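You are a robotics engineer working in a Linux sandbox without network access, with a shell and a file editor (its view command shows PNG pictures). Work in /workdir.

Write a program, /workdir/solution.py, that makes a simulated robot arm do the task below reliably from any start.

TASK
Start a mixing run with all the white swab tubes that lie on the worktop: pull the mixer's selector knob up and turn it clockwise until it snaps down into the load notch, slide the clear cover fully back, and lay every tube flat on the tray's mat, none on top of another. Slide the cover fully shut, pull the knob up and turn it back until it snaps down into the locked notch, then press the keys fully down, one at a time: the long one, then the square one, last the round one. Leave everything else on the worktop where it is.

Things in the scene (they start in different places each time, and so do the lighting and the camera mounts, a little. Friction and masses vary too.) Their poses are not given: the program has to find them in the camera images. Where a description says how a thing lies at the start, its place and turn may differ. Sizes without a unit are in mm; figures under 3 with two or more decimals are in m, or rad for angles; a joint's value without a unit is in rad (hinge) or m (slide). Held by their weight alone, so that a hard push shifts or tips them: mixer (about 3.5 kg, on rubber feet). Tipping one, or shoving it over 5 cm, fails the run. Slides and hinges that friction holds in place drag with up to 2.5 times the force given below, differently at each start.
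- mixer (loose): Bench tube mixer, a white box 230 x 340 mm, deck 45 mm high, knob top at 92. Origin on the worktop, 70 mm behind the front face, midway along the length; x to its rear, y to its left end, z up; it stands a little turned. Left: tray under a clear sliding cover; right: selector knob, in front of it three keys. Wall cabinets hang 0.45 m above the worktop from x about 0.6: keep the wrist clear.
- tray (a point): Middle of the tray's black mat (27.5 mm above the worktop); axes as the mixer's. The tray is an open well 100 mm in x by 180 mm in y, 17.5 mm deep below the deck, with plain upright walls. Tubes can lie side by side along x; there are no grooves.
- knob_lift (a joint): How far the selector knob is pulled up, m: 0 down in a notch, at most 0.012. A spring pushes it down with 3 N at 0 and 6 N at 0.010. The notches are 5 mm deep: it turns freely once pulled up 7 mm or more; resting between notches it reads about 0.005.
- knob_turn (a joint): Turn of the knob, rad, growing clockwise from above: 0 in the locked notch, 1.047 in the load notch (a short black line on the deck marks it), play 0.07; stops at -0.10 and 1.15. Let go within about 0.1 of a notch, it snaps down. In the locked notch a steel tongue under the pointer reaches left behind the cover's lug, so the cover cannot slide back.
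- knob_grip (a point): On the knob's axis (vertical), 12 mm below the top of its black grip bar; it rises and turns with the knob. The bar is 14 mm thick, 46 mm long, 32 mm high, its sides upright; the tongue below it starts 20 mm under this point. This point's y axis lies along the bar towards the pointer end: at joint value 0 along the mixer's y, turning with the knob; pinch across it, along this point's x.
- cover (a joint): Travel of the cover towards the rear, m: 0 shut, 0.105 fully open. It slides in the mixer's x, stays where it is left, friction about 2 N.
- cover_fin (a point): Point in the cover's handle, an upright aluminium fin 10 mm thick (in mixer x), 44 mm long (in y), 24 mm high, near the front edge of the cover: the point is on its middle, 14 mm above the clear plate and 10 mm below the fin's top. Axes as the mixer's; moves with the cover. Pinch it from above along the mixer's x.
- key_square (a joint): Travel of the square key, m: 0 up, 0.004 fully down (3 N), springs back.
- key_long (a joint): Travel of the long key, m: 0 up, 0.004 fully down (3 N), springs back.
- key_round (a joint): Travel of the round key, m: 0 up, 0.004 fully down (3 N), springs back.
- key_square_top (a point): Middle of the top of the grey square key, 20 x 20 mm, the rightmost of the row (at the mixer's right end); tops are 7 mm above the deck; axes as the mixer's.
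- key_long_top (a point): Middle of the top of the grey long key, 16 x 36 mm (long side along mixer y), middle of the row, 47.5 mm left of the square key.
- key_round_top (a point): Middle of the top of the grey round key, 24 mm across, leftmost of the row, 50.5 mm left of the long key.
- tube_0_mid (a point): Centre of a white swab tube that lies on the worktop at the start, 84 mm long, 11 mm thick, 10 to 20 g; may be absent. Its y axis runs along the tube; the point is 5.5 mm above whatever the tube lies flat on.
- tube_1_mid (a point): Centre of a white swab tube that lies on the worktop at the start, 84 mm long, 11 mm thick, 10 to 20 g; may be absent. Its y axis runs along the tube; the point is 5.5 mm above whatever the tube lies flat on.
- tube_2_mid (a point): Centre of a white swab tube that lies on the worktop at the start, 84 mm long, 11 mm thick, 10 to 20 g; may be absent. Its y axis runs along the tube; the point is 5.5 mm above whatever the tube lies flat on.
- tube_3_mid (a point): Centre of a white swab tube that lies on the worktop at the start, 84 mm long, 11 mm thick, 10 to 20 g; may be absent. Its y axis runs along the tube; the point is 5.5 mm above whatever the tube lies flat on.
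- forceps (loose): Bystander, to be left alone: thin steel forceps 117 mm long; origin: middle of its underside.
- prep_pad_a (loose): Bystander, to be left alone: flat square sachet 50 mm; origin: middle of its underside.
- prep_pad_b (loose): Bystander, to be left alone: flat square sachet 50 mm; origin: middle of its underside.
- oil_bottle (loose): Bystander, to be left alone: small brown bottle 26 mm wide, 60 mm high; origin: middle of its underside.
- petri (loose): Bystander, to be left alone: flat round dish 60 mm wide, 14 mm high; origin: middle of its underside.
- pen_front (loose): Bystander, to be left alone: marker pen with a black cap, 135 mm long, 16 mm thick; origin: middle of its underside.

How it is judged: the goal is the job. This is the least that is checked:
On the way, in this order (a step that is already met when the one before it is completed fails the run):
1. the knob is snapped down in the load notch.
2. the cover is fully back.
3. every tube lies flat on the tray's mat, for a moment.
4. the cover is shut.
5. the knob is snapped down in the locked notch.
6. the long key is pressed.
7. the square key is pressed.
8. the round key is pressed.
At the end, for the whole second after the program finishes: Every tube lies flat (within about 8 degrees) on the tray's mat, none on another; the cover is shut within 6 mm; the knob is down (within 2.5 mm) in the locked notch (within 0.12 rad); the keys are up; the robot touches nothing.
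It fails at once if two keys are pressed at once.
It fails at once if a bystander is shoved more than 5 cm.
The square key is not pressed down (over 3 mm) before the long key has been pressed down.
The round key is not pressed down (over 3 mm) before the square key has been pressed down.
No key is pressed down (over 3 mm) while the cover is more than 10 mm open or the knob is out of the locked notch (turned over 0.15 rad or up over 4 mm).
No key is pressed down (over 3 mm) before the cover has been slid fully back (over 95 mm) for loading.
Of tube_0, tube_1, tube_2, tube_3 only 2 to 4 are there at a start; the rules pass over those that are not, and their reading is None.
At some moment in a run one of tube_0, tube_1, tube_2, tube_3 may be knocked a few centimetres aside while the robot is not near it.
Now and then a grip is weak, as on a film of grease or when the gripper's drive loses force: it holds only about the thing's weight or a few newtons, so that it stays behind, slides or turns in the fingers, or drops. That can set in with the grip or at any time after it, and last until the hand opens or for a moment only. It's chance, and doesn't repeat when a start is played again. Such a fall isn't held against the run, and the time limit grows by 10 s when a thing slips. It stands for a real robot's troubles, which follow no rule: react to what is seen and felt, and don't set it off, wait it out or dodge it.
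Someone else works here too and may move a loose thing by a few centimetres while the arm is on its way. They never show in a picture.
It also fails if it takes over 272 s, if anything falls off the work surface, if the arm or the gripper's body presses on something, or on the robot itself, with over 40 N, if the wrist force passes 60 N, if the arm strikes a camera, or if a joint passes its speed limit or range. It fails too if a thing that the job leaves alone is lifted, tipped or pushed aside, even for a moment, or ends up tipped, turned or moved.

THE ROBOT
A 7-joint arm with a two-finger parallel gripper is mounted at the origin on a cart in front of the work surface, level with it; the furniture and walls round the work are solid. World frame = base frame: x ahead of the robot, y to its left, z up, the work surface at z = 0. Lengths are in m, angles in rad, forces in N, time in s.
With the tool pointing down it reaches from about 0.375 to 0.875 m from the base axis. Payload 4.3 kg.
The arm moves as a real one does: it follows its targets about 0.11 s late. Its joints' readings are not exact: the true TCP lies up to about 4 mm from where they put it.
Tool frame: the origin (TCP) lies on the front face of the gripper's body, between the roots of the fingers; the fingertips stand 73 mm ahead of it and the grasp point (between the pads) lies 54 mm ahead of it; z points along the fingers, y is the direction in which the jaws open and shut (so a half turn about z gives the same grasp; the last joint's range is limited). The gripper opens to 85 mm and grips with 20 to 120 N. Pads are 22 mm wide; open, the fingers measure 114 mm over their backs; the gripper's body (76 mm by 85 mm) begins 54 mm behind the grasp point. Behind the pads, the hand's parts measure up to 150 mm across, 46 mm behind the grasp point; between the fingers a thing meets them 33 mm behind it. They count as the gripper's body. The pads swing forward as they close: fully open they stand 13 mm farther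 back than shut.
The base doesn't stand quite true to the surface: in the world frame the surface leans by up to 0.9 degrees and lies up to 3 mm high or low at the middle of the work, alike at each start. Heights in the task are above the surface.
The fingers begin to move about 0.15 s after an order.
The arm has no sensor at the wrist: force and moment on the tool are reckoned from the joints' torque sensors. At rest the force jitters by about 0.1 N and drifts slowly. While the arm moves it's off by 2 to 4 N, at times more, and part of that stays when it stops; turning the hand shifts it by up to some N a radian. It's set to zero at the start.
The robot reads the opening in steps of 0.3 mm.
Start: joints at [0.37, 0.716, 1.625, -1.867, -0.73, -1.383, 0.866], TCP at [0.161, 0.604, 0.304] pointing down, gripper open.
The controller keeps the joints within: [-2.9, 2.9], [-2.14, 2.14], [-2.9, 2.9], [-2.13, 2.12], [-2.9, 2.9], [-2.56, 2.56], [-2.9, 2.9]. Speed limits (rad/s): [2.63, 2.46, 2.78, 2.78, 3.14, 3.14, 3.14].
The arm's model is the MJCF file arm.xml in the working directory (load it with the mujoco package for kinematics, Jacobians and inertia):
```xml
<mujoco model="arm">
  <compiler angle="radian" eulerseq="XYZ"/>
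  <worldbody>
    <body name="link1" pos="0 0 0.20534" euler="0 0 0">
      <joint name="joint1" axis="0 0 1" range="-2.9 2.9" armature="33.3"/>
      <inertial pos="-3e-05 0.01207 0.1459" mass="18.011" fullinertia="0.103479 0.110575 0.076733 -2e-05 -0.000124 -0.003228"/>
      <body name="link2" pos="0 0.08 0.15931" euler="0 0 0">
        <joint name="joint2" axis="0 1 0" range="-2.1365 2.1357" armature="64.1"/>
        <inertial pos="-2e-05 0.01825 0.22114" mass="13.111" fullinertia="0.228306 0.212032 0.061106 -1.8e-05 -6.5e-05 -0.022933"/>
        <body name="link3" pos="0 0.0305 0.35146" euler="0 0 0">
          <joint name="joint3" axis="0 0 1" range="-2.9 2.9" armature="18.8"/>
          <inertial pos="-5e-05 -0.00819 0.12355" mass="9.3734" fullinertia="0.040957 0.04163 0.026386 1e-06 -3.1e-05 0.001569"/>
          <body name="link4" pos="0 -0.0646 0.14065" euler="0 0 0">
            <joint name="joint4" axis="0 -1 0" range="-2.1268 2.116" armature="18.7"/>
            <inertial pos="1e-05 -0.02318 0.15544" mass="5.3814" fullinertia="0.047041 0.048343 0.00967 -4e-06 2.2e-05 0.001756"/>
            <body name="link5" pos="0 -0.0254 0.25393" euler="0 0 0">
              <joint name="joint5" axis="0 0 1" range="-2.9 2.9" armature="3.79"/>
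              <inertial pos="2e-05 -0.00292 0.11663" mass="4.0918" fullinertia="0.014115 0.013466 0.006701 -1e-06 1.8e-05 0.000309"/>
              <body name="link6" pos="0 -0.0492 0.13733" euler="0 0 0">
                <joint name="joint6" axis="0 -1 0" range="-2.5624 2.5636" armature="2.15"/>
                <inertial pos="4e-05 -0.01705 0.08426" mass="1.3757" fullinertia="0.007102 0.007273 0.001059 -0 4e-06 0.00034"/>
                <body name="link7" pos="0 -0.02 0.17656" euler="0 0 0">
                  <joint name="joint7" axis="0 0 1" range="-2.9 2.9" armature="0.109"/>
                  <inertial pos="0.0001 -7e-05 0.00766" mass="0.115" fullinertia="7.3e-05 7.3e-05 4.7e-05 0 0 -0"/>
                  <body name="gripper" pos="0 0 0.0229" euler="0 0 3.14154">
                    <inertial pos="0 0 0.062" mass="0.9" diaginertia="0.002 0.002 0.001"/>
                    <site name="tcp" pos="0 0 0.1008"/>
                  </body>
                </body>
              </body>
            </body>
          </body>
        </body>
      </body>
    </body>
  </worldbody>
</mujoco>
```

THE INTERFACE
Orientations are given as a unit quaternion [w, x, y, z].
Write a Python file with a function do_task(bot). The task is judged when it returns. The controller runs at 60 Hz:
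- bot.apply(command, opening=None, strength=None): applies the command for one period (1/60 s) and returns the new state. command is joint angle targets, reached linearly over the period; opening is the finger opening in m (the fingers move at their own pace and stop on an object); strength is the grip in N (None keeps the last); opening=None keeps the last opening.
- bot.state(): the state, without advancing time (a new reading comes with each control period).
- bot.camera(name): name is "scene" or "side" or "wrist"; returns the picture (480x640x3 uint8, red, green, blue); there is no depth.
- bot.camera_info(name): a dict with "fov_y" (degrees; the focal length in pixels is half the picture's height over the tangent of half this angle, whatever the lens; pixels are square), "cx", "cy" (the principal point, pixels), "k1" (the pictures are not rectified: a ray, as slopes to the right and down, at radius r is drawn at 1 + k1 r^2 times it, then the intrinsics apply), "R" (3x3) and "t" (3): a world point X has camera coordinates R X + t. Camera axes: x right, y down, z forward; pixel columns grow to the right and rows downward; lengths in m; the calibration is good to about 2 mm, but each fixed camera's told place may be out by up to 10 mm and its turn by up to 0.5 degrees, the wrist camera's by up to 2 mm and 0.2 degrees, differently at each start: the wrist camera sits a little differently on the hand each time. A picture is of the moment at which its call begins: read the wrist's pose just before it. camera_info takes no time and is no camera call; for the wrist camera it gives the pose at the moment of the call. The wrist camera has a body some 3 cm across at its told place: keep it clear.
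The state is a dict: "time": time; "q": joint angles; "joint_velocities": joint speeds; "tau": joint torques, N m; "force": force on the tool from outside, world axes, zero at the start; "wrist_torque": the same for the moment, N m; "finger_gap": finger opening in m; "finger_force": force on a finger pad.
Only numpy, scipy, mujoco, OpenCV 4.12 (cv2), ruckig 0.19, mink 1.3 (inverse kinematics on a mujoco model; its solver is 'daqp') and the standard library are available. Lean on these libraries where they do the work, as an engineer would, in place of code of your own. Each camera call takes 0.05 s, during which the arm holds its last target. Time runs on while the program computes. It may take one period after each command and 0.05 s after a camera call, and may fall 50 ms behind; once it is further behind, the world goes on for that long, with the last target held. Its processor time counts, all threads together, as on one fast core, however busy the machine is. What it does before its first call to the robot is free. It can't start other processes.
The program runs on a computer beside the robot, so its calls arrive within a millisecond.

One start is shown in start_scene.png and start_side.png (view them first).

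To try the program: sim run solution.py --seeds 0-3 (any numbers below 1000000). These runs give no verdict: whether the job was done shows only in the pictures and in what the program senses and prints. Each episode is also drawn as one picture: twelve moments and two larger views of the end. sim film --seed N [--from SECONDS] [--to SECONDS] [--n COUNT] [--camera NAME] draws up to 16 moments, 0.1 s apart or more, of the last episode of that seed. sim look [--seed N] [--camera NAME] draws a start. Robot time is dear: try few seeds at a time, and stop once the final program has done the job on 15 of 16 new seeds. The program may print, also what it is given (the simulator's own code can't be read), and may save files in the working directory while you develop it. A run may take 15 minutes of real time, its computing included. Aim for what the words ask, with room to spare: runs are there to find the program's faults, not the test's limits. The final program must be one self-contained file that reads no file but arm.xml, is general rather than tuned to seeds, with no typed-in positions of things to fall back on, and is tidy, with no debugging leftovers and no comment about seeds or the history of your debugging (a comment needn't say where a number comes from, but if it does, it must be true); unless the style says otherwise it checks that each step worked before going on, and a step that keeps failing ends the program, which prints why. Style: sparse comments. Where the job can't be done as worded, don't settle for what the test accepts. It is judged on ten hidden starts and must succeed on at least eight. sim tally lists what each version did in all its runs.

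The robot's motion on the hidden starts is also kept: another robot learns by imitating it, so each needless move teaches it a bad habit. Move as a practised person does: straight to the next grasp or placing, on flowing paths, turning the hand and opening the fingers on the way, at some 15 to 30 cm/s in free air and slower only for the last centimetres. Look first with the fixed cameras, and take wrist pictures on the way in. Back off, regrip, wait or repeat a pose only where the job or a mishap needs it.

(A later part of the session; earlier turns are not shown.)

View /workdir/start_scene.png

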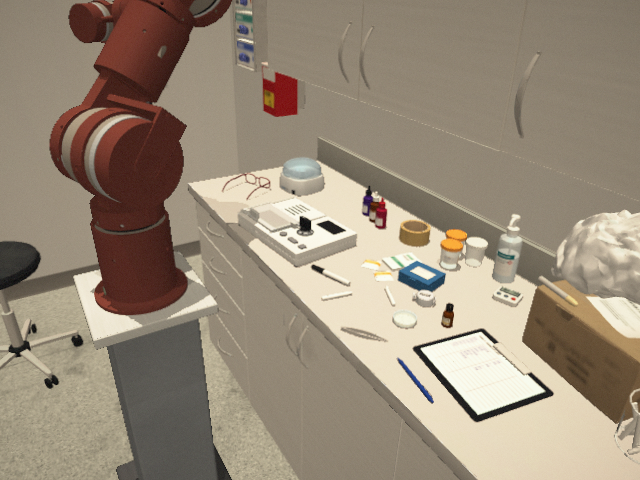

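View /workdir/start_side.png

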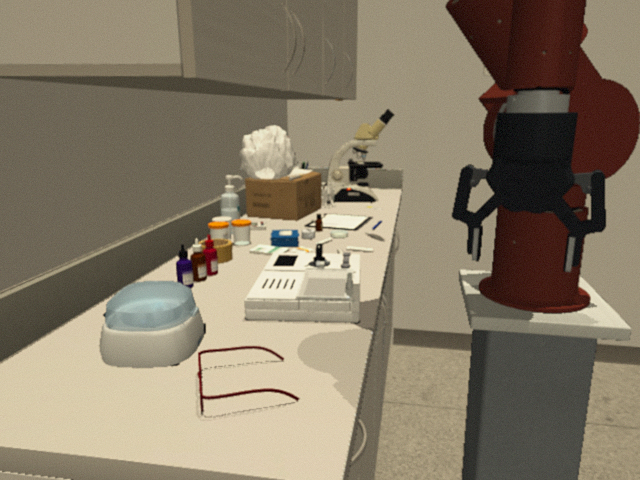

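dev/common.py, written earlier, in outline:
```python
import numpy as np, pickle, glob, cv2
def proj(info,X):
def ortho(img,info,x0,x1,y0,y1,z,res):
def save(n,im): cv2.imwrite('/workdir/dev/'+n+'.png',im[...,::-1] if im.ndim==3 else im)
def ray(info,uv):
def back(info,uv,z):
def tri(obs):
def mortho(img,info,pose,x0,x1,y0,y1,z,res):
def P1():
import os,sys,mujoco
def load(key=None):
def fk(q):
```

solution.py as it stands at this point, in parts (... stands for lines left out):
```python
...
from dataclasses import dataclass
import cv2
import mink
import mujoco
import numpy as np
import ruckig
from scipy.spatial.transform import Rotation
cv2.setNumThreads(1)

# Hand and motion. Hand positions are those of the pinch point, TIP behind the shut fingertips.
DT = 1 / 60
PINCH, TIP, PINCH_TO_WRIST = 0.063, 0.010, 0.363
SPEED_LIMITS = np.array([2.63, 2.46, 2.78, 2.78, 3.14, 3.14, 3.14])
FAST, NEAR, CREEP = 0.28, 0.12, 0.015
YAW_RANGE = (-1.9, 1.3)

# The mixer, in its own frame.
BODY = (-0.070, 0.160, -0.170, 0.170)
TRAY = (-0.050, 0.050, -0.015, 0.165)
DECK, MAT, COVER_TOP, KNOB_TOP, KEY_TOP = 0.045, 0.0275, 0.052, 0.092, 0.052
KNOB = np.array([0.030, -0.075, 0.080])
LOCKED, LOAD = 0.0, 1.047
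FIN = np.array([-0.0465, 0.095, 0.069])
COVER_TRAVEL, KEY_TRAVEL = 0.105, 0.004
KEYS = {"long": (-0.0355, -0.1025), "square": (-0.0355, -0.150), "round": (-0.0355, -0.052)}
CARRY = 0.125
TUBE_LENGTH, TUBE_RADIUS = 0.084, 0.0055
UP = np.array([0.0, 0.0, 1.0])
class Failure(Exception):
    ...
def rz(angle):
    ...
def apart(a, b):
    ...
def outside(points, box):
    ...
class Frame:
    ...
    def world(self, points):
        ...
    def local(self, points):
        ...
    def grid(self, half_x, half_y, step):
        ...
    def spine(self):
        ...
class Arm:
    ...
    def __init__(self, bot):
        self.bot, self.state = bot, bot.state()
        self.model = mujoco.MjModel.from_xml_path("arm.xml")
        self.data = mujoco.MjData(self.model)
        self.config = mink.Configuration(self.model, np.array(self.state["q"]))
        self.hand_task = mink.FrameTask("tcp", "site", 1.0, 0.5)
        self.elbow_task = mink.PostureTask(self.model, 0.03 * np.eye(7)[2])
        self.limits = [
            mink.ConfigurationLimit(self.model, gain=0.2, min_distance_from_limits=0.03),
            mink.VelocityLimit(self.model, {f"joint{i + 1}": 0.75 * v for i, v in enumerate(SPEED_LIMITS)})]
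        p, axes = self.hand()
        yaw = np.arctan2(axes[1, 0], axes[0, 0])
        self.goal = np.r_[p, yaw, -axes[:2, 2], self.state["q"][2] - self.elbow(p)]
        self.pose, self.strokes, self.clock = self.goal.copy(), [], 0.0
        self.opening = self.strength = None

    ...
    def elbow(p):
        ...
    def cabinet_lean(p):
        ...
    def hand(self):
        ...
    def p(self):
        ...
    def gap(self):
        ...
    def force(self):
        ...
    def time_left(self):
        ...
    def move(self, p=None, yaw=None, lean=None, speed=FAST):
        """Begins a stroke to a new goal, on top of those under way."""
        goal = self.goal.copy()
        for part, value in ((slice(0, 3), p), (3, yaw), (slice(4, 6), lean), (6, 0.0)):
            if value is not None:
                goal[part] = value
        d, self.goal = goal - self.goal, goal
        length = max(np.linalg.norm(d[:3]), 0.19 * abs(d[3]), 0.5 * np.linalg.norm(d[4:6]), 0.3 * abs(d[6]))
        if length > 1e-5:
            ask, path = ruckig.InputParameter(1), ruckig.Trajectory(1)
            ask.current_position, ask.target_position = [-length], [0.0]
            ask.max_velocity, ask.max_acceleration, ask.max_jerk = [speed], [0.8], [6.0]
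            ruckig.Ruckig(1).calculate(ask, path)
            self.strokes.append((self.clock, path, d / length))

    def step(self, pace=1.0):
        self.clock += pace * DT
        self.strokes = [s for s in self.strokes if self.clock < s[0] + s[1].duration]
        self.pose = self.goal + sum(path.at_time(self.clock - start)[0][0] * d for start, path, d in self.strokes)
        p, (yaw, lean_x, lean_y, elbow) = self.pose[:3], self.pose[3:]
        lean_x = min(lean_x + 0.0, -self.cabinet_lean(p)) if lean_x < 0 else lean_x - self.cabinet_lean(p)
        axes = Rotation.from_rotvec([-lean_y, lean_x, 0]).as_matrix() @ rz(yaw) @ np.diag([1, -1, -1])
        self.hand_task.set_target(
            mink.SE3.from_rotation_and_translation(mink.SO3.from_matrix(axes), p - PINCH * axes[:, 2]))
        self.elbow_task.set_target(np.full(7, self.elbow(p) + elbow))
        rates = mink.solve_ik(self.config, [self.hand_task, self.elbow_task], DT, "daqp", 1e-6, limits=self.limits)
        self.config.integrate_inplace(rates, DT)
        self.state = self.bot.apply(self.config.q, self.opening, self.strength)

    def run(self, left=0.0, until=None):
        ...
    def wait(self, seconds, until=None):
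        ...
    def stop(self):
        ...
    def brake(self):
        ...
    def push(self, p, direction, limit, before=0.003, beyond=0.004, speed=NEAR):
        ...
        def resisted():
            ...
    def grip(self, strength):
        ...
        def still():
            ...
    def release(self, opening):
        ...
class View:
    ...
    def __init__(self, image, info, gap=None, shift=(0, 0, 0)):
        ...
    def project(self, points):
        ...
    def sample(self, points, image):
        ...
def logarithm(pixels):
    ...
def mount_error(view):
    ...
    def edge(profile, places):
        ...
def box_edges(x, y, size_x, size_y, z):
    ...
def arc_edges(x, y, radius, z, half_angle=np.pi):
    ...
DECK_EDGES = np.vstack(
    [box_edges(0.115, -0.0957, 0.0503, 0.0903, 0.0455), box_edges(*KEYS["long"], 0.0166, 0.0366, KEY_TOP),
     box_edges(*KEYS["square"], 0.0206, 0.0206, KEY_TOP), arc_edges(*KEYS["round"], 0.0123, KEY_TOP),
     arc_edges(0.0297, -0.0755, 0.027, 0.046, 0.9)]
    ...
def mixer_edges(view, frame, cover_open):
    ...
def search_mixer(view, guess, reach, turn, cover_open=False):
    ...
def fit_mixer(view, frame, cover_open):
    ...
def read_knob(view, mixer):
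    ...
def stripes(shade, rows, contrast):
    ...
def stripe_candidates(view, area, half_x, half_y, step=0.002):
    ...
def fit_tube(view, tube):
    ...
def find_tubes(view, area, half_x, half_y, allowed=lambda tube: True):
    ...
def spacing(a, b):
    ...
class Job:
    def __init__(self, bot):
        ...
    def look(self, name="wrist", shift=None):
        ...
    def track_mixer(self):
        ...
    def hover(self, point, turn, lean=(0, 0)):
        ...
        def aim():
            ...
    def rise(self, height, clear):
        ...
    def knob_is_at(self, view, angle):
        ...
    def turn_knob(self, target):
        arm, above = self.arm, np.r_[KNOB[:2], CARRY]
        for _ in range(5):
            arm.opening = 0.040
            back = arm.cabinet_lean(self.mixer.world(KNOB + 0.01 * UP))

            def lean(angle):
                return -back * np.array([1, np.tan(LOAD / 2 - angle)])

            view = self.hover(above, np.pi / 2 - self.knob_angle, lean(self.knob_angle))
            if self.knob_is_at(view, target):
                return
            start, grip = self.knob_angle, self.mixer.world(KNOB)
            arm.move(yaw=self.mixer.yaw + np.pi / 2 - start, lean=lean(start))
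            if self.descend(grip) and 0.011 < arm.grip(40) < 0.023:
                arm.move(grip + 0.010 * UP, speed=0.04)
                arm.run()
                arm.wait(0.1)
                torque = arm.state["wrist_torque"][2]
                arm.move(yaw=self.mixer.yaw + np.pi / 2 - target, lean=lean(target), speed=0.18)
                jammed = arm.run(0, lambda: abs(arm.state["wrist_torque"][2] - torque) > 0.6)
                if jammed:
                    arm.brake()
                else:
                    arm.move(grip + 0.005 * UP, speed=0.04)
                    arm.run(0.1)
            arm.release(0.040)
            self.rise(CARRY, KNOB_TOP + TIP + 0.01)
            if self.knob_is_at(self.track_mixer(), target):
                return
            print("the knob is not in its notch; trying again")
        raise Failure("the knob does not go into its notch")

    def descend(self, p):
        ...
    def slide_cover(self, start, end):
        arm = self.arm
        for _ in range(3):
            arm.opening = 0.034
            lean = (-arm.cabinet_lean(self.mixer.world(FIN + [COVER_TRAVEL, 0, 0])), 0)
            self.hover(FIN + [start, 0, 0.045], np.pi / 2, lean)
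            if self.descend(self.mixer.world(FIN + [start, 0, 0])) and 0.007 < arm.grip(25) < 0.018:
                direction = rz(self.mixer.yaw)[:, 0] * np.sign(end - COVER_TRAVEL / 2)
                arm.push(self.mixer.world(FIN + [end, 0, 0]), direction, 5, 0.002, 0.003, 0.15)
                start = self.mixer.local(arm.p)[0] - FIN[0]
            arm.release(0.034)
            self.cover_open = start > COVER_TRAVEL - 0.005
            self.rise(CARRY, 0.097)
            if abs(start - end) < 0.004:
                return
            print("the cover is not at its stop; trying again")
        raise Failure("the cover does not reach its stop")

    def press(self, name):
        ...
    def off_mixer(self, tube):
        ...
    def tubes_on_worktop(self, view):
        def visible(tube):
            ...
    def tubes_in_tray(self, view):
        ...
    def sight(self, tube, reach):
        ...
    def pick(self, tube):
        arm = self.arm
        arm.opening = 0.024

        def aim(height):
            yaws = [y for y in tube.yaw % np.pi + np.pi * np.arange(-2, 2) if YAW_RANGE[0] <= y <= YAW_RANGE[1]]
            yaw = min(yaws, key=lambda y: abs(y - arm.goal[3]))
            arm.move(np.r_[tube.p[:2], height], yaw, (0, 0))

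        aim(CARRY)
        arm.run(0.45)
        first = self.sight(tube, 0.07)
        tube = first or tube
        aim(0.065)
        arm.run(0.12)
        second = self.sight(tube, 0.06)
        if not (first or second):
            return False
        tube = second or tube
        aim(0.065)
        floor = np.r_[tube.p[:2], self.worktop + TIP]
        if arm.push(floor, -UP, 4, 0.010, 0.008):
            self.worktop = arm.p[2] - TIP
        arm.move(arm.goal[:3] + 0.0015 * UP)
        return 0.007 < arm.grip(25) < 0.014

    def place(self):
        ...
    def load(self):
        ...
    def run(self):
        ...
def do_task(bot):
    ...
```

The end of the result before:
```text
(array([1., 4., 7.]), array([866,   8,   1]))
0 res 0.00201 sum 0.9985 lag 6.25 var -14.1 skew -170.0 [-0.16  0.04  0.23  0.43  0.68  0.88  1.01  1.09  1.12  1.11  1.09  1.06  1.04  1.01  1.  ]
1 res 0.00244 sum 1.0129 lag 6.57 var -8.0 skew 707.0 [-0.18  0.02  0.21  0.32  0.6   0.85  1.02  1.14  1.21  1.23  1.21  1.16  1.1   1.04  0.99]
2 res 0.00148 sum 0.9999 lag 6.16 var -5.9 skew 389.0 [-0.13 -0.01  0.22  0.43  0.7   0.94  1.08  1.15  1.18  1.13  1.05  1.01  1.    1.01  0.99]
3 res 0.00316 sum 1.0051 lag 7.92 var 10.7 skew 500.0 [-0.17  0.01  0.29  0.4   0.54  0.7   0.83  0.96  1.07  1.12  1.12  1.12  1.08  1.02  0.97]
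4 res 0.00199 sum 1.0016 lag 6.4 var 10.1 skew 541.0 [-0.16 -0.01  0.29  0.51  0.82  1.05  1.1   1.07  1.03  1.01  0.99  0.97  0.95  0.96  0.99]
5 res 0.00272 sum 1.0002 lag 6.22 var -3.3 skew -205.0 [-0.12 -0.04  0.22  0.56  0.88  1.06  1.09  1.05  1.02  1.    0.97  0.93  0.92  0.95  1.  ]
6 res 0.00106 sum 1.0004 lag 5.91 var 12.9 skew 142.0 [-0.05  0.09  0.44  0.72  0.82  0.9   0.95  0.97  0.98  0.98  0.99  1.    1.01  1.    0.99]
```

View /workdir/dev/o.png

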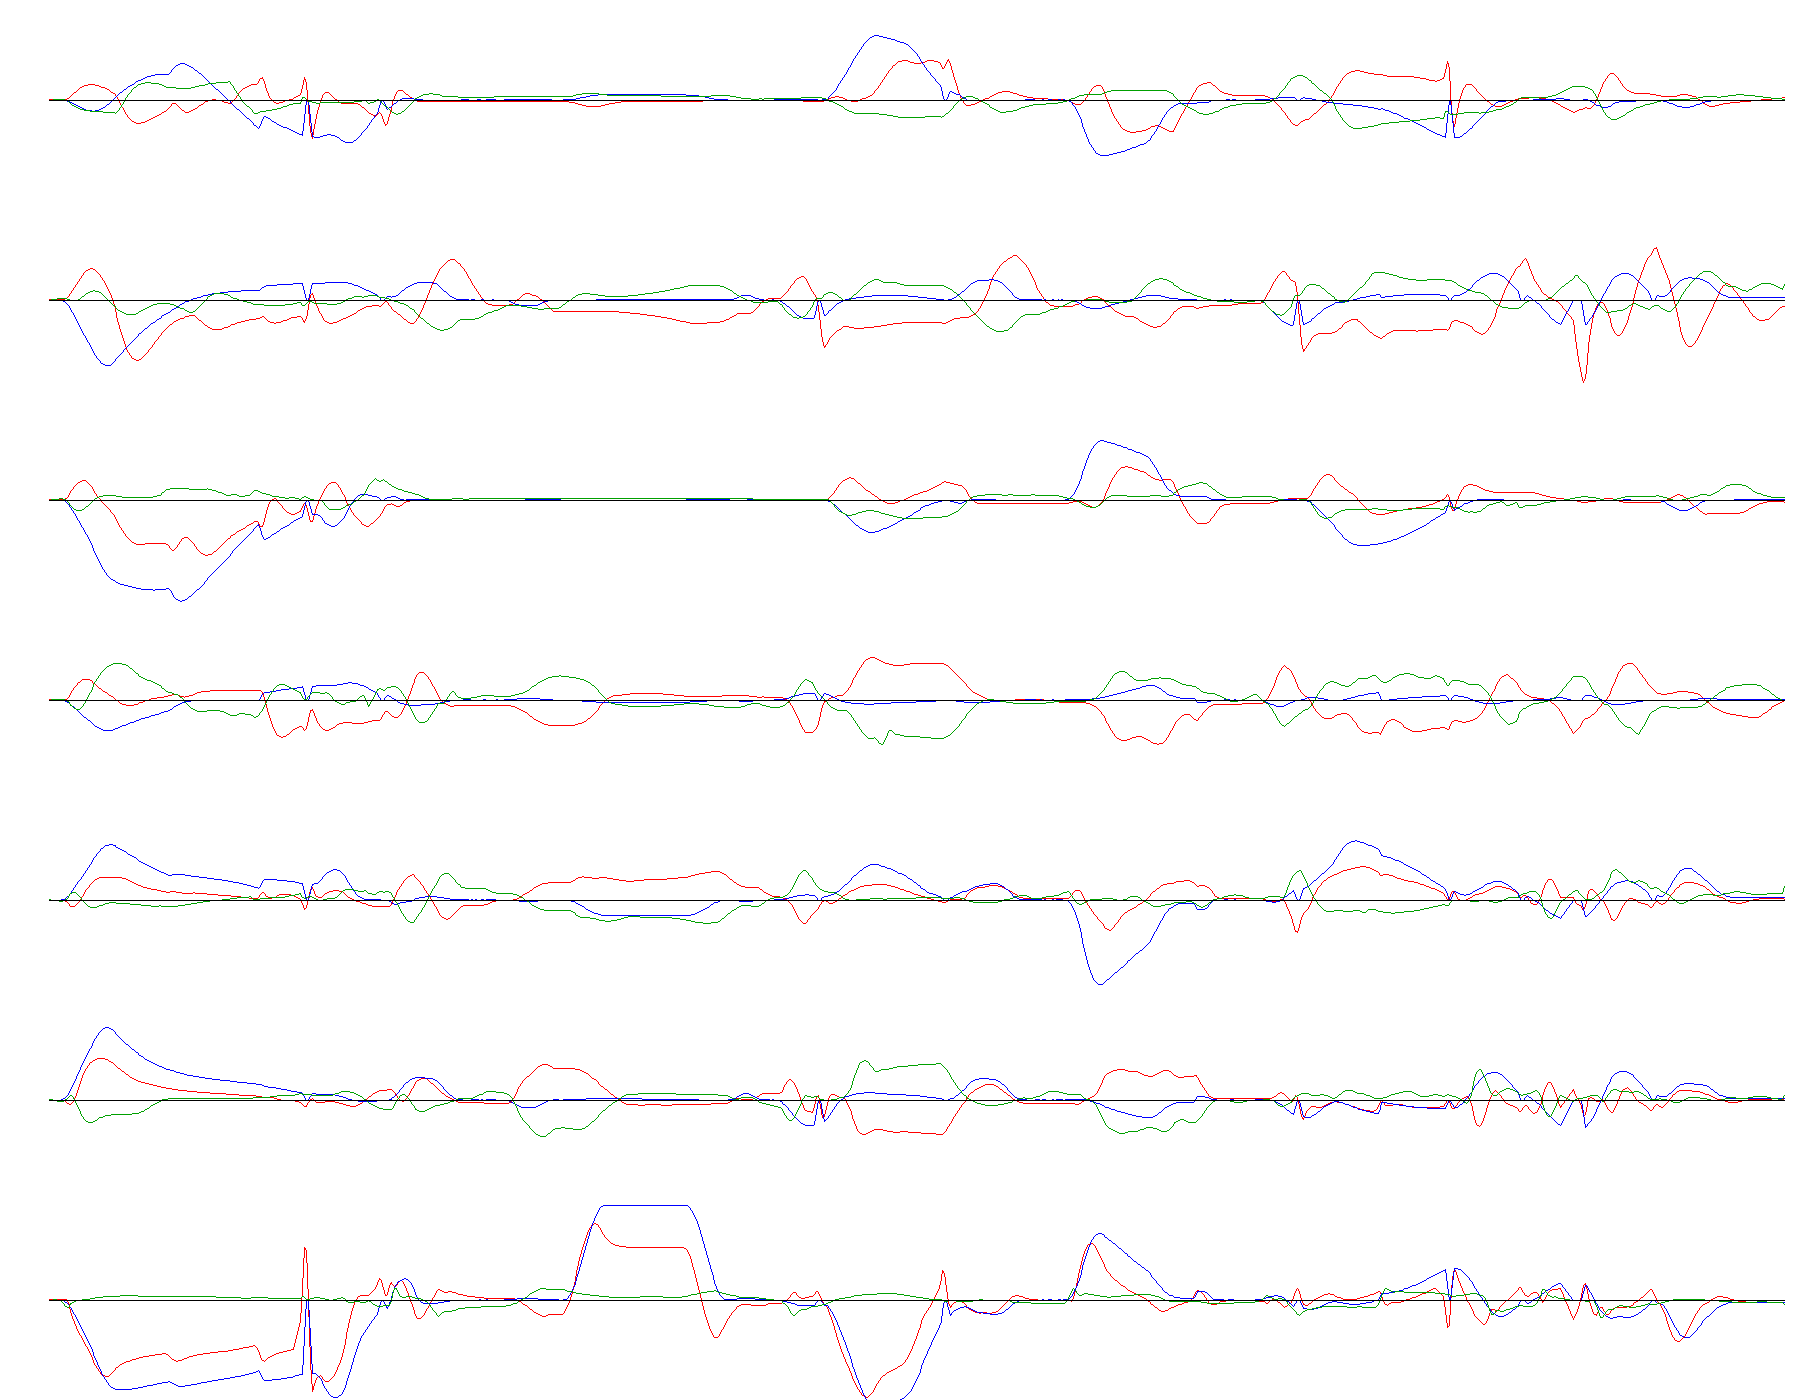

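```bash
cd /workdir/dev; cat > id2.py <<'E'
from common import *
from common import _m,_d
from scipy.signal import savgol_filter as sg
from scipy.interpolate import CubicSpline
L,S=load(4702155);L=L[:-5];np.set_printoptions(suppress=True,linewidth=200,precision=4)
t=np.array([l[2]['time'] for l in L]);k=np.round(t*60).astype(int);N=k[-1]+1
Q=np.array([l[0] for l in L]);A=np.array([l[2]['q'] for l in L]);idx=np.maximum(np.searchsorted(k,np.arange(N),'right')-1,0);U=Q[idx][k[0]:]
T=np.arange(k[0],N);A=CubicSpline(k,A)(T);V=sg(A,5,2,1,1/60,axis=0);Ac=sg(A,7,3,2,1/60,axis=0)
MA=[]
for q,a in zip(A,Ac):
    _d.qpos[:]=q;mujoco.mj_forward(_m,_d);r=np.zeros(7);mujoco.mj_mulM(_m,_d,r,a);MA.append(r)
MA=np.array(MA);im=np.full((1400,1800,3),255,np.uint8)
for j in range(7):
    best=[]
    for d in np.arange(0,5,.5):
      for v0 in(.002,.005,.01,.02,.04,.08):
        for nm,ac in(('a',Ac),('M',MA)):
            y=np.interp(T-d,T,U[:,j])-A[:,j];X=np.c_[V[:,j],ac[:,j],np.tanh(V[:,j]/v0)];c=np.linalg.lstsq(X,y,rcond=None)[0];best.append(((X@c-y).std(),d,v0,nm,c,y-V[:,j]*c[0]-c[1]*ac[:,j]))
    for nm in 'aM':b=min([x for x in best if x[3]==nm],key=lambda x:x[0]);print(j,round(b[0],5),b[1:4],b[4]*1e3)
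    for s,c in((b[5]*8000,(255,0,0)),(np.arcsinh(V[:,j]/.02)*15,(0,0,255)),(T*0,(0,0,0))): cv2.polylines(im,[np.c_[T/60*115,100+200*j-s].astype(np.int32)],0,c)
save('o',im)
E
python id2.py
```

View /workdir/dev/o.png

```text
0 0.00158 (np.float64(1.5), 0.08, 'a') [70.1824  5.1447  4.0412]
0 0.00157 (np.float64(1.5), 0.08, 'M') [70.0643  0.1443  4.1349]
1 0.00222 (np.float64(2.5), 0.002, 'a') [53.7353  5.9499  2.4337]
1 0.0022 (np.float64(2.5), 0.002, 'M') [53.7762  0.0862  2.4286]
2 0.0011 (np.float64(2.5), 0.02, 'a') [56.5234  3.5488  2.6398]
2 0.00107 (np.float64(2.5), 0.02, 'M') [56.5173  0.1864  2.6256]
3 0.00221 (np.float64(4.5), 0.005, 'a') [30.4832  3.3173  3.7977]
3 0.00221 (np.float64(4.5), 0.005, 'M') [30.1947  0.1674  3.8236]
4 0.00166 (np.float64(4.5), 0.002, 'a') [24.5977  0.6223  1.8225]
4 0.00166 (np.float64(4.5), 0.002, 'M') [24.595   0.1621  1.822 ]
5 0.00235 (np.float64(4.5), 0.002, 'a') [21.6949  0.6526  2.239 ]
5 0.00235 (np.float64(4.5), 0.002, 'M') [21.7525  0.3107  2.2261]
6 0.001 (np.float64(3.5), 0.002, 'a') [38.7362 -0.8005  1.0482]
6 0.001 (np.float64(3.5), 0.002, 'M') [38.7386 -7.3044  1.0466]
```

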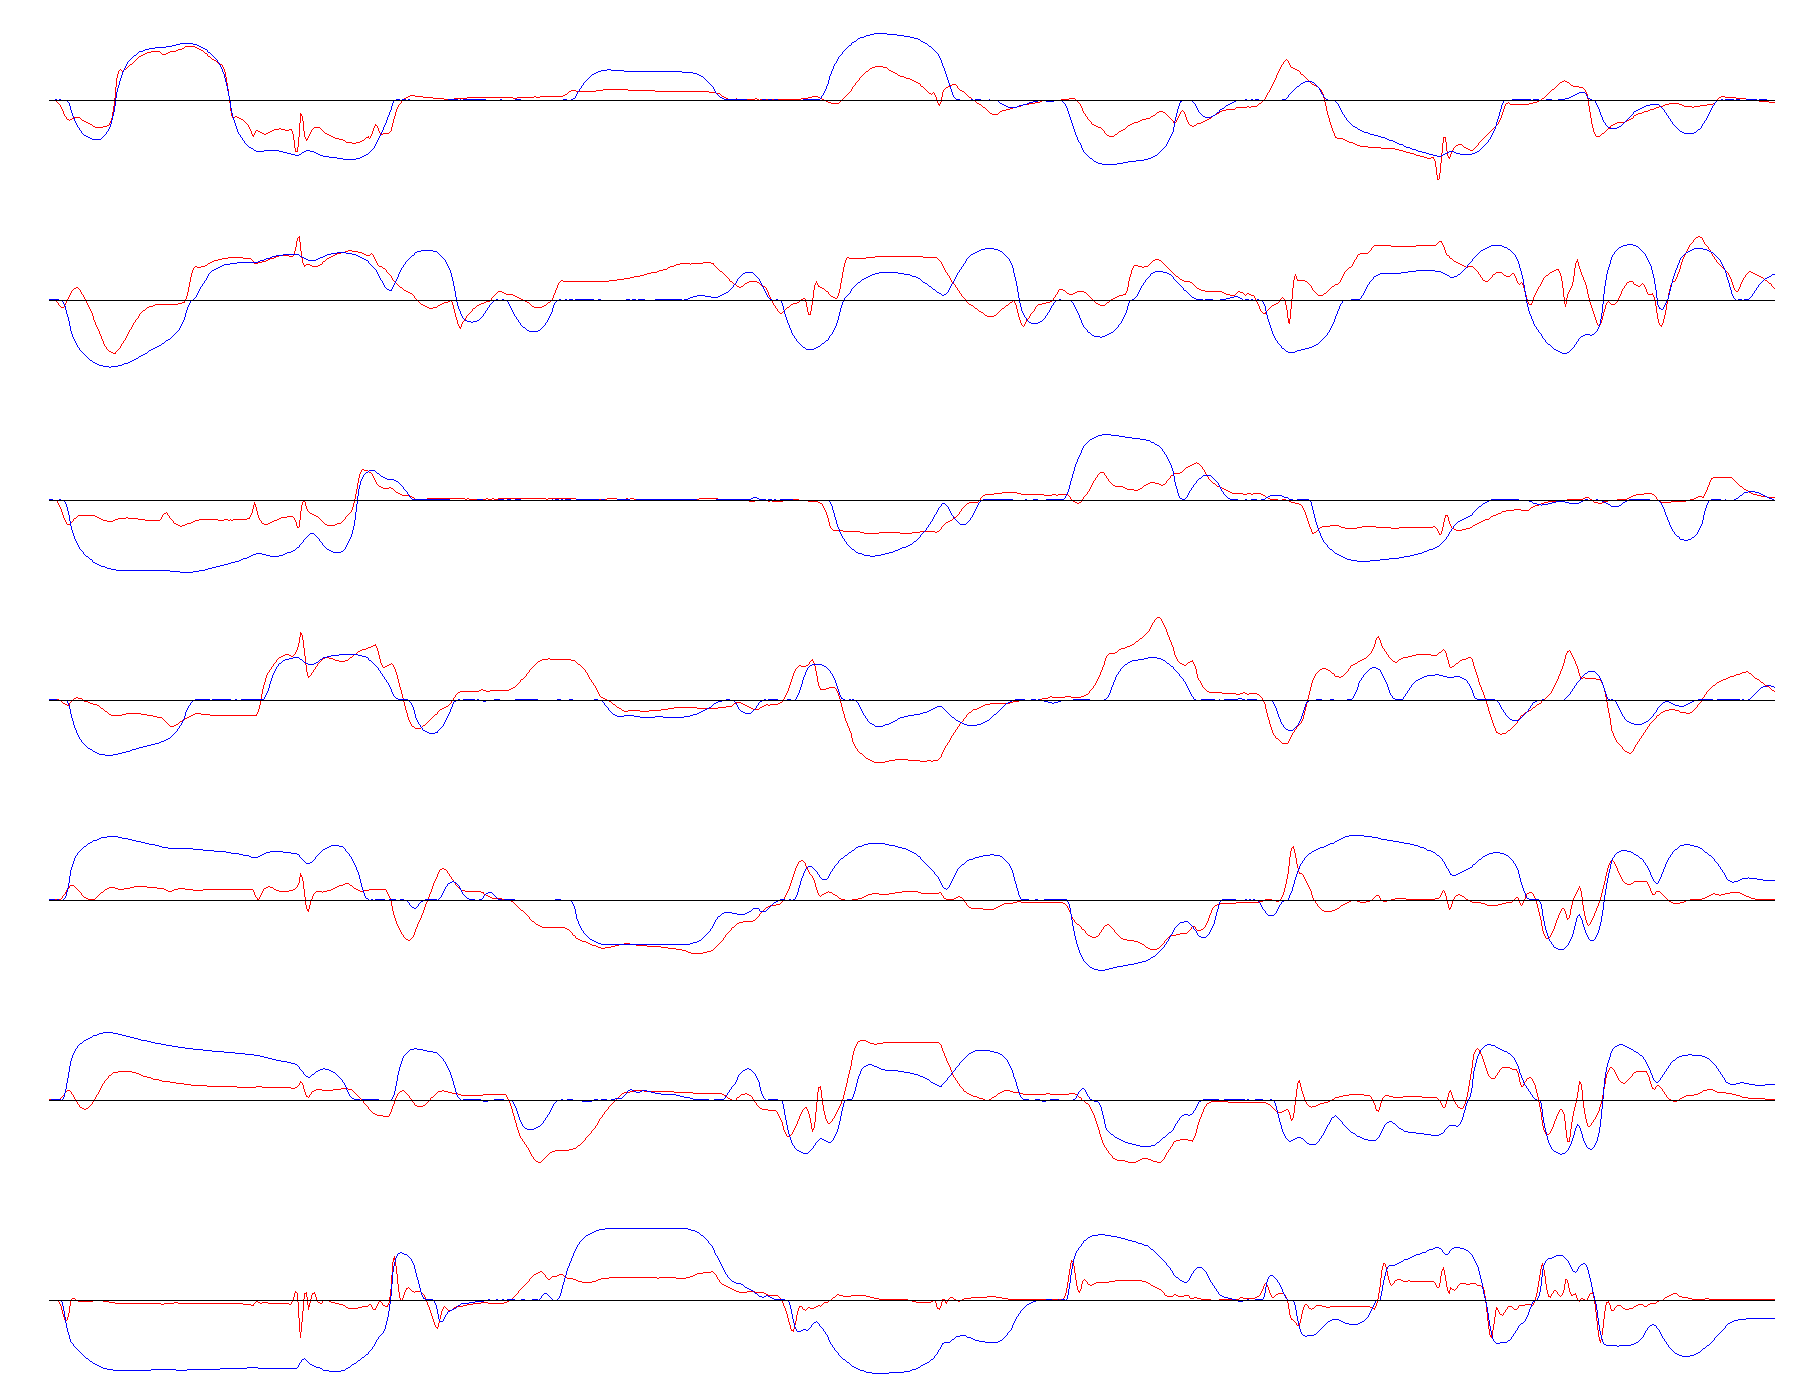

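```bash
cd /workdir/dev; cat > t.py <<'E'
from common import *
L,S=load(4702155);np.set_printoptions(suppress=True,linewidth=200,floatmode='fixed',precision=1,sign=' ')
for a,b in((4.2,6.9),(7.1,9.3)):
  l=[l for l in L if a<=l[2]['time']<=b];q0=l[0][2]['q']
  for q,o,s,w in l[::6]: print('%.2f'%s['time'],(q-q0)*1e3,(s['q']-q0)*1e3,s['joint_velocities']*1e3)
E
python t.py
```

```text
4.20 [ 0.3 -0.0  0.1  1.1  1.0  0.6 -0.4] [ 0.0  0.0  0.0  0.0  0.0  0.0  0.0] [  2.2 -23.0  -0.6 -15.2   2.5  -9.8  -2.7]
4.30 [ 0.3 -0.0  0.1  1.1  1.0  0.6 -0.4] [-0.0 -1.1 -0.0 -0.1  0.8 -0.1 -0.0] [-0.8  2.0  0.3  1.7  4.2  1.1 -1.0]
4.40 [ 0.3 -2.8  0.1  1.6  0.5 -2.8  0.2] [-0.0 -1.1 -0.0 -0.1  0.9 -0.1 -0.0] [-0.5 -0.3  2.4  1.0  0.6 -0.2  1.3]
4.50 [  0.3 -10.1   0.1   3.1  -0.9 -11.5   1.8] [-0.0 -2.3 -0.0 -0.1  0.9 -0.4 -0.0] [ -0.4 -33.9  -0.4  -0.8  -2.1 -18.2   1.0]
4.60 [  0.3 -17.0   0.1   4.7  -2.2 -19.9   3.2] [-0.0 -8.2 -0.0 -0.0  0.9 -5.9 -0.0] [  0.6 -78.2   0.6  -1.3  -0.0 -74.1  -0.8]
4.70 [  0.3 -18.6   0.1   5.0  -2.6 -21.9   3.6] [ -0.0 -16.3  -0.1  -0.0   0.9 -12.4  -0.0] [  0.4 -71.1  -0.0   0.4  -0.9 -51.6  -1.0]
4.80 [  0.3 -18.6   0.1   5.0  -2.6 -21.9   3.6] [ -0.0 -20.7  -0.1  -0.0   0.9 -15.4   0.6] [  0.3 -16.6  -0.2  -2.8   0.1  -9.6   2.0]
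4.90 [  0.7 -18.6   0.1   4.9  -3.6 -21.8  10.1] [ -0.1 -20.9  -0.1  -0.0   0.9 -15.6   0.8] [ 0.8  2.1 -1.0  0.2  1.0 -1.9 23.3]
5.00 [  3.2 -18.6   0.1   3.8 -10.7 -20.9  53.9] [ -0.0 -20.9  -0.1  -0.0   0.7 -15.6  12.6] [  3.7  -1.6  -0.5  -1.3 -11.6  -0.8 262.8]
5.10 [  8.6 -18.6   0.1   1.5 -25.9 -19.1 147.1] [  1.7 -20.9  -0.1  -0.1  -5.3 -15.7  61.2] [  34.1    0.0    0.4    0.0 -111.6   -3.2  717.4]
5.20 [ 15.3 -18.6   0.1  -1.4 -45.0 -17.1 263.7] [  6.8 -20.9  -0.0  -0.1 -20.0 -15.8 152.9] [  65.4    0.9   -0.5   -1.5 -177.2   -0.5 1061.4]
5.30 [ 21.9 -18.5   0.1  -4.2 -64.3 -15.3 381.6] [ 13.9 -20.9  -0.0  -0.6 -39.0 -15.8 265.5] [  72.6   -0.0   -1.1  -15.1 -194.7    0.4 1152.6]
5.40 [ 28.5 -18.3   0.1  -7.0 -83.8 -13.7 499.5] [ 21.0 -20.9  -0.0  -3.0 -58.8 -15.6 382.5] [  68.5    0.3   -0.5  -26.4 -197.7    1.2 1168.1]
5.50 [  35.0  -18.0    0.1   -9.8 -103.3  -12.4  617.5] [ 27.7 -20.9  -0.0  -5.5 -78.4 -14.7 500.3] [  66.4   -0.4   -1.5  -25.9 -192.7   14.3 1173.2]
5.60 [  41.5  -17.6    0.1  -12.5 -122.8  -11.3  735.5] [ 34.2 -20.9  -0.0  -8.2 -97.6 -13.5 618.2] [  64.2    0.7   -0.1  -28.2 -193.7   13.8 1175.3]
5.70 [  47.9  -17.2    0.1  -15.2 -142.3  -10.5  853.4] [  40.7  -20.9   -0.0  -11.1 -117.1  -12.4  736.2] [  66.3    0.9   -0.1  -28.8 -194.2    9.0 1174.5]
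5.80 [  54.2  -16.7    0.1  -17.8 -161.8   -9.9  971.3] [  47.1  -20.9   -0.0  -13.8 -136.5  -11.6  854.1] [  64.3   -0.6    0.9  -28.0 -192.7    5.9 1172.7]
5.90 [  60.5  -16.2    0.1  -20.4 -181.3   -9.6 1088.8] [  53.4  -20.9   -0.0  -16.7 -155.8  -10.9  972.0] [  64.0   -0.8   -0.2  -29.2 -192.0    6.1 1171.3]
6.00 [  65.8  -15.6    0.1  -22.5 -197.9   -9.6 1190.1] [  59.7  -20.8    0.0  -19.4 -174.9  -10.5 1087.8] [  61.8    2.2   -0.4  -25.2 -186.5    1.7 1098.1]
6.10 [  68.6  -15.3    0.1  -23.6 -207.0   -9.6 1244.8] [  65.2  -20.3    0.0  -21.6 -191.5  -10.4 1182.9] [  46.1    5.4   -0.1  -16.7 -135.6   -0.5  749.1]
6.20 [  69.2  -15.2    0.1  -23.9 -208.9   -9.6 1256.4] [  68.4  -19.8   -0.0  -22.8 -200.8  -10.4 1234.9] [ 17.8   3.3  -1.7  -7.2 -51.4   0.7 294.2]
6.30 [  69.2  -14.7    0.1  -24.1 -209.0   -8.9 1256.6] [  69.1  -19.4    0.0  -23.1 -203.7  -10.4 1251.0] [ -2.0   8.9  -1.0  -0.4 -18.8   0.8  65.2]
6.40 [  69.2   -9.6    0.1  -25.7 -210.6   -2.3 1258.4] [  69.1  -17.8    0.0  -23.1 -205.7   -8.9 1254.9] [ -0.5  30.2   0.4  -4.7 -20.7  30.5  30.1]
6.50 [  69.2   -6.1    0.1  -26.7 -211.6    2.2 1259.6] [  69.1  -12.8    0.0  -24.7 -207.9   -2.9 1257.3] [  0.1  63.5  -0.1 -22.5 -19.3  79.5  18.1]
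6.60 [  69.2   -6.0    0.1  -26.7 -211.6    2.3 1259.6] [  69.1   -7.3    0.2  -26.1 -209.3    3.1 1258.4] [ -3.6  35.4  -2.1  -0.5 -15.0  30.9   5.4]
6.70 [  69.2   -6.6    0.1  -26.6 -211.5    1.6 1259.4] [  69.1   -5.8    0.2  -26.1 -210.8    3.6 1258.9] [-0.8  0.8 -1.7 -1.0 -9.3 -1.4  4.3]
6.80 [  69.2  -14.5    0.1  -24.1 -209.1   -8.6 1256.7] [  69.1   -5.8    0.2  -26.2 -211.0    3.6 1259.0] [ 0.4 -2.9  1.3 -3.4  0.7  0.8 -0.2]
6.90 [  69.4  -34.4    0.1  -17.5 -203.4  -35.1 1250.1] [  69.1  -10.0    0.3  -26.2 -211.0   -3.6 1258.7] [  -0.5 -104.3   -2.4    0.4    1.2 -208.8  -38.8]
7.10 [  0.8 -11.7  -0.3  10.2   5.1 -16.3  -5.6] [ 0.0  0.0  0.0  0.0  0.0  0.0  0.0] [   0.1 -237.8   -0.8  109.4   63.9 -162.3  -32.2]
7.20 [ 10.6 -20.8  -6.1  13.2  13.0 -28.1 -25.0] [  0.8 -18.5  -0.0   9.7   4.1 -14.3  -6.9] [  28.4 -134.6   -1.5   77.6   41.1 -169.8 -119.3]
7.30 [ 42.7 -20.5 -24.6  10.7  31.9 -24.8 -80.0] [  9.7 -26.4  -2.2  14.1  12.3 -27.3 -31.3] [ 174.8  -22.3  -74.8    3.7  134.7  -43.8 -390.3]
7.40 [  98.6  -17.8  -55.8    6.3   64.2  -17.3 -175.0] [ 39.0 -26.2 -18.2  14.1  31.7 -27.7 -88.8] [ 418.3   12.5 -247.7    1.8  255.2   -0.1 -763.2]
7.50 [ 174.0  -13.3  -95.4    1.2  106.8   -8.4 -303.1] [  93.3  -23.7  -50.1   13.8   63.8  -24.9 -184.7] [  665.6    36.0  -380.0   -14.9   381.3    81.0 -1130.6]
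7.60 [ 253.4   -7.7 -133.5   -3.3  149.8   -0.1 -438.4] [ 168.8  -19.1  -91.1   10.0  106.1  -15.0 -309.7] [  818.3    53.4  -420.4   -52.9   446.6    95.5 -1311.1]
7.70 [ 329.1   -1.9 -165.3   -7.0  187.6    7.0 -568.2] [ 251.6  -13.2 -131.0    4.4  149.4   -7.0 -442.1] [  816.6    63.0  -365.4   -51.4   407.9    70.8 -1307.3]
7.80 [ 400.3    3.5 -190.1  -10.1  219.0   13.4 -690.9] [ 330.4   -7.1 -163.4    0.2  187.1    0.1 -571.0] [  755.7    59.2  -282.3   -34.8   344.1    67.3 -1254.5]
7.90 [ 460.8    7.7 -206.2  -12.6  240.9   18.9 -796.1] [ 402.3   -1.5 -187.7   -2.7  218.2    6.5 -692.3] [  678.4    52.2  -203.1   -25.7   272.5    58.5 -1136.4]
8.00 [ 501.7   10.3 -213.8  -14.2  252.4   22.8 -867.7] [ 463.7    3.0 -203.8   -5.0  240.3   11.9 -793.7] [ 531.7   36.2 -116.0  -20.1  165.4   44.5 -859.8]
8.10 [ 523.6   11.5 -216.7  -15.1  257.2   25.0 -906.4] [ 506.9    5.7 -211.2   -6.8  251.9   15.8 -863.8] [ 326.4   17.8  -38.8  -13.8   74.6   29.0 -536.2]
8.25 [ 532.0   15.1 -219.5  -16.1  262.7   29.2 -920.6] [ 531.6    7.2 -213.2   -8.5  257.1   19.6 -907.0] [  29.4   11.3   -9.6  -18.8   16.1   40.3 -172.4]
8.35 [ 533.2   29.2 -221.0  -18.9  273.9   45.1 -930.2] [ 532.3   10.9 -216.3  -11.7  262.1   27.0 -920.0] [   1.2   76.0  -50.1  -45.0   92.3  116.0 -106.6]
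8.45 [ 532.1   52.6 -221.0  -22.5  291.0   70.8 -945.0] [ 532.3   24.5 -220.7  -16.7  274.7   44.8 -931.3] [  -1.7  199.6  -27.4  -55.2  152.1  238.5 -130.5]
8.55 [ 531.0   77.6 -221.0  -25.2  310.7   97.0 -962.3] [ 532.3   50.2 -221.7  -21.8  292.0   71.5 -946.2] [  -0.1  295.8    0.3  -44.5  190.6  276.4 -160.6]
8.65 [ 530.1   99.0 -221.0  -26.4  328.8  118.3 -978.4] [ 532.3   80.6 -221.7  -25.2  311.9   97.7 -963.3] [   0.3  296.1    0.9  -24.4  200.9  244.9 -169.8]
8.75 [ 529.7  107.1 -221.0  -26.7  336.0  126.0 -984.8] [ 531.8  105.6 -221.7  -26.6  329.6  118.1 -977.7] [  -8.8  186.0    0.7   -4.5  133.2  144.8 -104.1]
8.85 [ 529.7  107.5 -221.0  -26.7  336.3  126.4 -985.1] [ 530.8  115.5 -221.7  -26.7  336.6  125.5 -983.8] [ -9.5  12.5   0.8  -0.9  13.0  14.5 -24.9]
8.95 [ 529.7  107.5 -221.0  -26.7  336.3  126.4 -985.1] [ 530.2  113.3 -221.7  -26.7  336.7  125.8 -985.0] [ -2.6 -43.5   0.6   2.0   2.2  -0.3  -2.5]
9.05 [ 529.7  107.5 -221.0  -26.7  336.3  126.4 -985.1] [ 530.0  108.7 -221.7  -26.7  336.7  125.8 -985.2] [  0.1 -40.1  -1.2   2.6  -1.1   1.5  -0.6]
9.15 [ 529.7  107.5 -221.0  -26.7  336.3  126.4 -985.1] [ 529.8  106.3 -221.6  -26.9  336.7  125.7 -985.2] [-3.6 -6.4 -2.5 -5.4 -0.2 -0.1  0.4]
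9.25 [ 527.0  106.9 -218.0  -26.7  331.8  126.5 -981.5] [ 529.7  106.2 -221.6  -27.1  336.7  125.7 -985.2] [-3.3 -0.4 -0.3 -1.3 -0.5  0.6  1.2]
```

```bash
cd /workdir && python - <<'E'
s=open('solution.py').read()
def rep(a,b):
    global s
    assert a in s,a
    s=s.replace(a,b)
rep("[speed], [0.8], [6.0]","[speed], [min(0.7, 0.1 + 2.2 * speed)], [3.0]")
rep("""        self.pose = self.goal + sum(path.at_time(self.clock - start)[0][0] * d for start, path, d in self.strokes)
        p, (yaw, lean_x, lean_y, elbow) = self.pose[:3], self.pose[3:]
""","""        if self.drift:
            self.goal[:3] += self.drift() * DT
        self.pose, lead = self.goal.copy(), np.zeros(3)
        for start, path, d in self.strokes:
            (distance,), _, (acceleration,) = path.at_time(self.clock - start)
            self.pose += distance * d
            lead += INERTIA_LEAD * pace * acceleration * d[:3]
        p, (yaw, lean_x, lean_y, elbow) = self.pose[:3] + lead, self.pose[3:]
""")
rep("self.opening = self.strength = None","self.opening = self.strength = self.drift = None")
rep("YAW_RANGE =","INERTIA_LEAD = 0.004\nYAW_RANGE =")
rep("""                arm.move(grip + 0.010 * UP, speed=0.04)
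                arm.run()
                arm.wait(0.1)
""","""                raised = arm.p[2] + 0.009

                def give(hold_height):
                    side = arm.force[:2] - np.clip(arm.force[:2], -4.5, 4.5)
                    return np.r_[0.0003 * side, hold_height * (raised - arm.p[2])]

                arm.drift = lambda: give(0)
                arm.move(np.r_[arm.goal[:2], raised], speed=0.05)
                arm.run()
                arm.wait(0.05)
                arm.drift = lambda: give(4)
""")
rep("""                if jammed:
                    arm.brake()
                else:
                    arm.move(grip + 0.005 * UP, speed=0.04)
""","""                arm.drift = None
                if jammed:
                    arm.brake()
                else:
                    arm.move(arm.goal[:3] - 0.004 * UP, speed=0.05)
""")
rep("arm.grip(25) < 0.018:\n","arm.grip(20) < 0.018:\n                arm.opening = arm.gap + 0.0005\n                arm.wait(0.1)\n")
rep("arm.opening = 0.024\n\n        def aim(height):","arm.opening = 0.046\n\n        def aim(height, speed=FAST):")
rep("height], yaw, (0, 0))","height], yaw, (0, 0), speed)")
rep("arm.run(0.45)","arm.run(0.25)")
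rep("aim(0.065)\n        arm.run(0.12)","aim(0.075)\n        arm.run(0.12)")
rep("""        aim(0.065)
        floor = np.r_[tube.p[:2], self.worktop + TIP]
        if arm.push(floor, -UP, 4, 0.003, 0.008):
            self.worktop = arm.p[2] - TIP
        arm.move(arm.goal[:3] + 0.0015 * UP)
""","""        aim(0.075)
        arm.opening = 0.024
        arm.move(np.r_[tube.p[:2], 0.018],speed=NEAR)
        arm.run();arm.wait(.2);f0=arm.force[2]
        arm.move(np.r_[tube.p[:2], 0.004],speed=.003)
        arm.run(0,lambda: arm.force[2]-f0>2.5)
        print('touch',arm.p.round(4),'mixer',self.mixer.p.round(4))
        arm.stop();arm.goal[2]+=.001
        arm.move(arm.goal[:3] + 0.001 * UP)
""")
open('solution.py','w').write(s)
E
dev/go 0
```

```text
seed 0: stopped at 15.52 s: the force at the wrist passed 60 N (15.52 s, 0.32 s of it while the program computed)
  peaks (forces smoothed over 0.04 s; joint_speed as a share of its limit): {'wrist_N': 61.45, 'joint_speed': 0.45}
  printed:
    log 4702155
seed 0 drawn, picture: /workdir/pics/film_14_0.png
1 run
Traceback (most recent call last):
  File "<stdin>", line 50, in <module>
  File "<stdin>", line 4, in rep
AssertionError:         aim(0.065)
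        floor = np.r_[tube.p[:2], self.worktop + TIP]
        if arm.push(floor, -UP, 4, 0.003, 0.008):
            self.worktop = arm.p[2] - TIP
        arm.move(arm.goal[:3] + 0.0015 * UP)
```

```bash
cd /workdir && cat > dev/ed.py <<'E'
s=open('/workdir/solution.py').read()
def rep(a,b):
    global s
    assert a in s,a
    s=s.replace(a,b)
def between(a,b,new):
    global s
    i=s.index(a);j=s.index(b,i) if b else len(s);s=s[:i]+new+s[j:]
def done(): open('/workdir/solution.py','w').write(s)
E
cd dev; python - <<'E' && ./go 0
from ed import *
rep("[speed], [0.8], [6.0]","[speed], [min(0.7, 0.1 + 2.2 * speed)], [3.0]")
between("        self.pose = self.goal + sum(","        lean_x = min","""        if self.drift:
            self.goal[:3] += self.drift() * DT
        self.pose, lead = self.goal.copy(), np.zeros(3)
        for start, path, d in self.strokes:
            (distance,), _, (acceleration,) = path.at_time(self.clock - start)
            self.pose += distance * d
            lead += INERTIA_LEAD * pace * acceleration * d[:3]
        p, (yaw, lean_x, lean_y, elbow) = self.pose[:3] + lead, self.pose[3:]
""")
rep("self.opening = self.strength = None","self.opening = self.strength = self.drift = None")
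rep("YAW_RANGE =","INERTIA_LEAD = 0.004\nYAW_RANGE =")
between("                arm.move(grip + 0.010 * UP","                torque =","""                raised = arm.p[2] + 0.009

                def give(hold_height):
                    side = arm.force[:2] - np.clip(arm.force[:2], -4.5, 4.5)
                    return np.r_[0.0003 * side, hold_height * (raised - arm.p[2])]

                arm.drift = lambda: give(0)
                arm.move(np.r_[arm.goal[:2], raised], speed=0.05)
                arm.run()
                arm.wait(0.05)
                arm.drift = lambda: give(4)
""")
between("                if jammed:","                    arm.run(0.1)","""                arm.drift = None
                if jammed:
                    arm.brake()
                else:
                    arm.move(arm.goal[:3] - 0.004 * UP, speed=0.05)
""")
rep("arm.grip(25) < 0.018:\n","arm.grip(20) < 0.018:\n                arm.opening = arm.gap + 0.0005\n                arm.wait(0.1)\n")
rep("arm.opening = 0.024\n\n        def aim(height):","arm.opening = 0.046\n\n        def aim(height, speed=FAST):")
rep("height], yaw, (0, 0))","height], yaw, (0, 0), speed)")
rep("arm.run(0.45)","arm.run(0.25)")
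rep("aim(0.065)\n        arm.run(0.12)","aim(0.075)\n        arm.run(0.12)")
between("        aim(0.065)\n        floor","        return 0.007 <","""        aim(0.075)
        arm.opening = 0.024
        arm.move(np.r_[tube.p[:2], 0.017],speed=NEAR)
        arm.run();arm.wait(.2);f0=arm.force[2]
        arm.move(np.r_[tube.p[:2], 0.004],speed=.003)
        arm.run(0,lambda: arm.force[2]-f0>2.5)
        print('touch',arm.p.round(4),'mixer',self.mixer.p.round(4))
        arm.stop();arm.goal[2]+=.001
        arm.move(arm.goal[:3] + 0.001 * UP)
""")
done()
E
```

```text
seed 0: ran (28.87 s, 0.3 s of it while the program computed)
  peaks (forces smoothed over 0.04 s; joint_speed as a share of its limit): {'wrist_N': 50.72, 'joint_speed': 0.45}
  printed:
    log 4702155
    17.4 touch [ 0.448  -0.1463  0.013 ] mixer [ 0.4835  0.1109 -0.0006]
    22.4 touch [ 0.4473 -0.1474  0.013 ] mixer [ 0.4835  0.1109 -0.0006]
    27.6 Stopped: the hand ran into something.
    mixer [ 0.484  0.111 -0.001] 0.06
seed 0 drawn, picture: /workdir/pics/film_15_0.png
1 run
```

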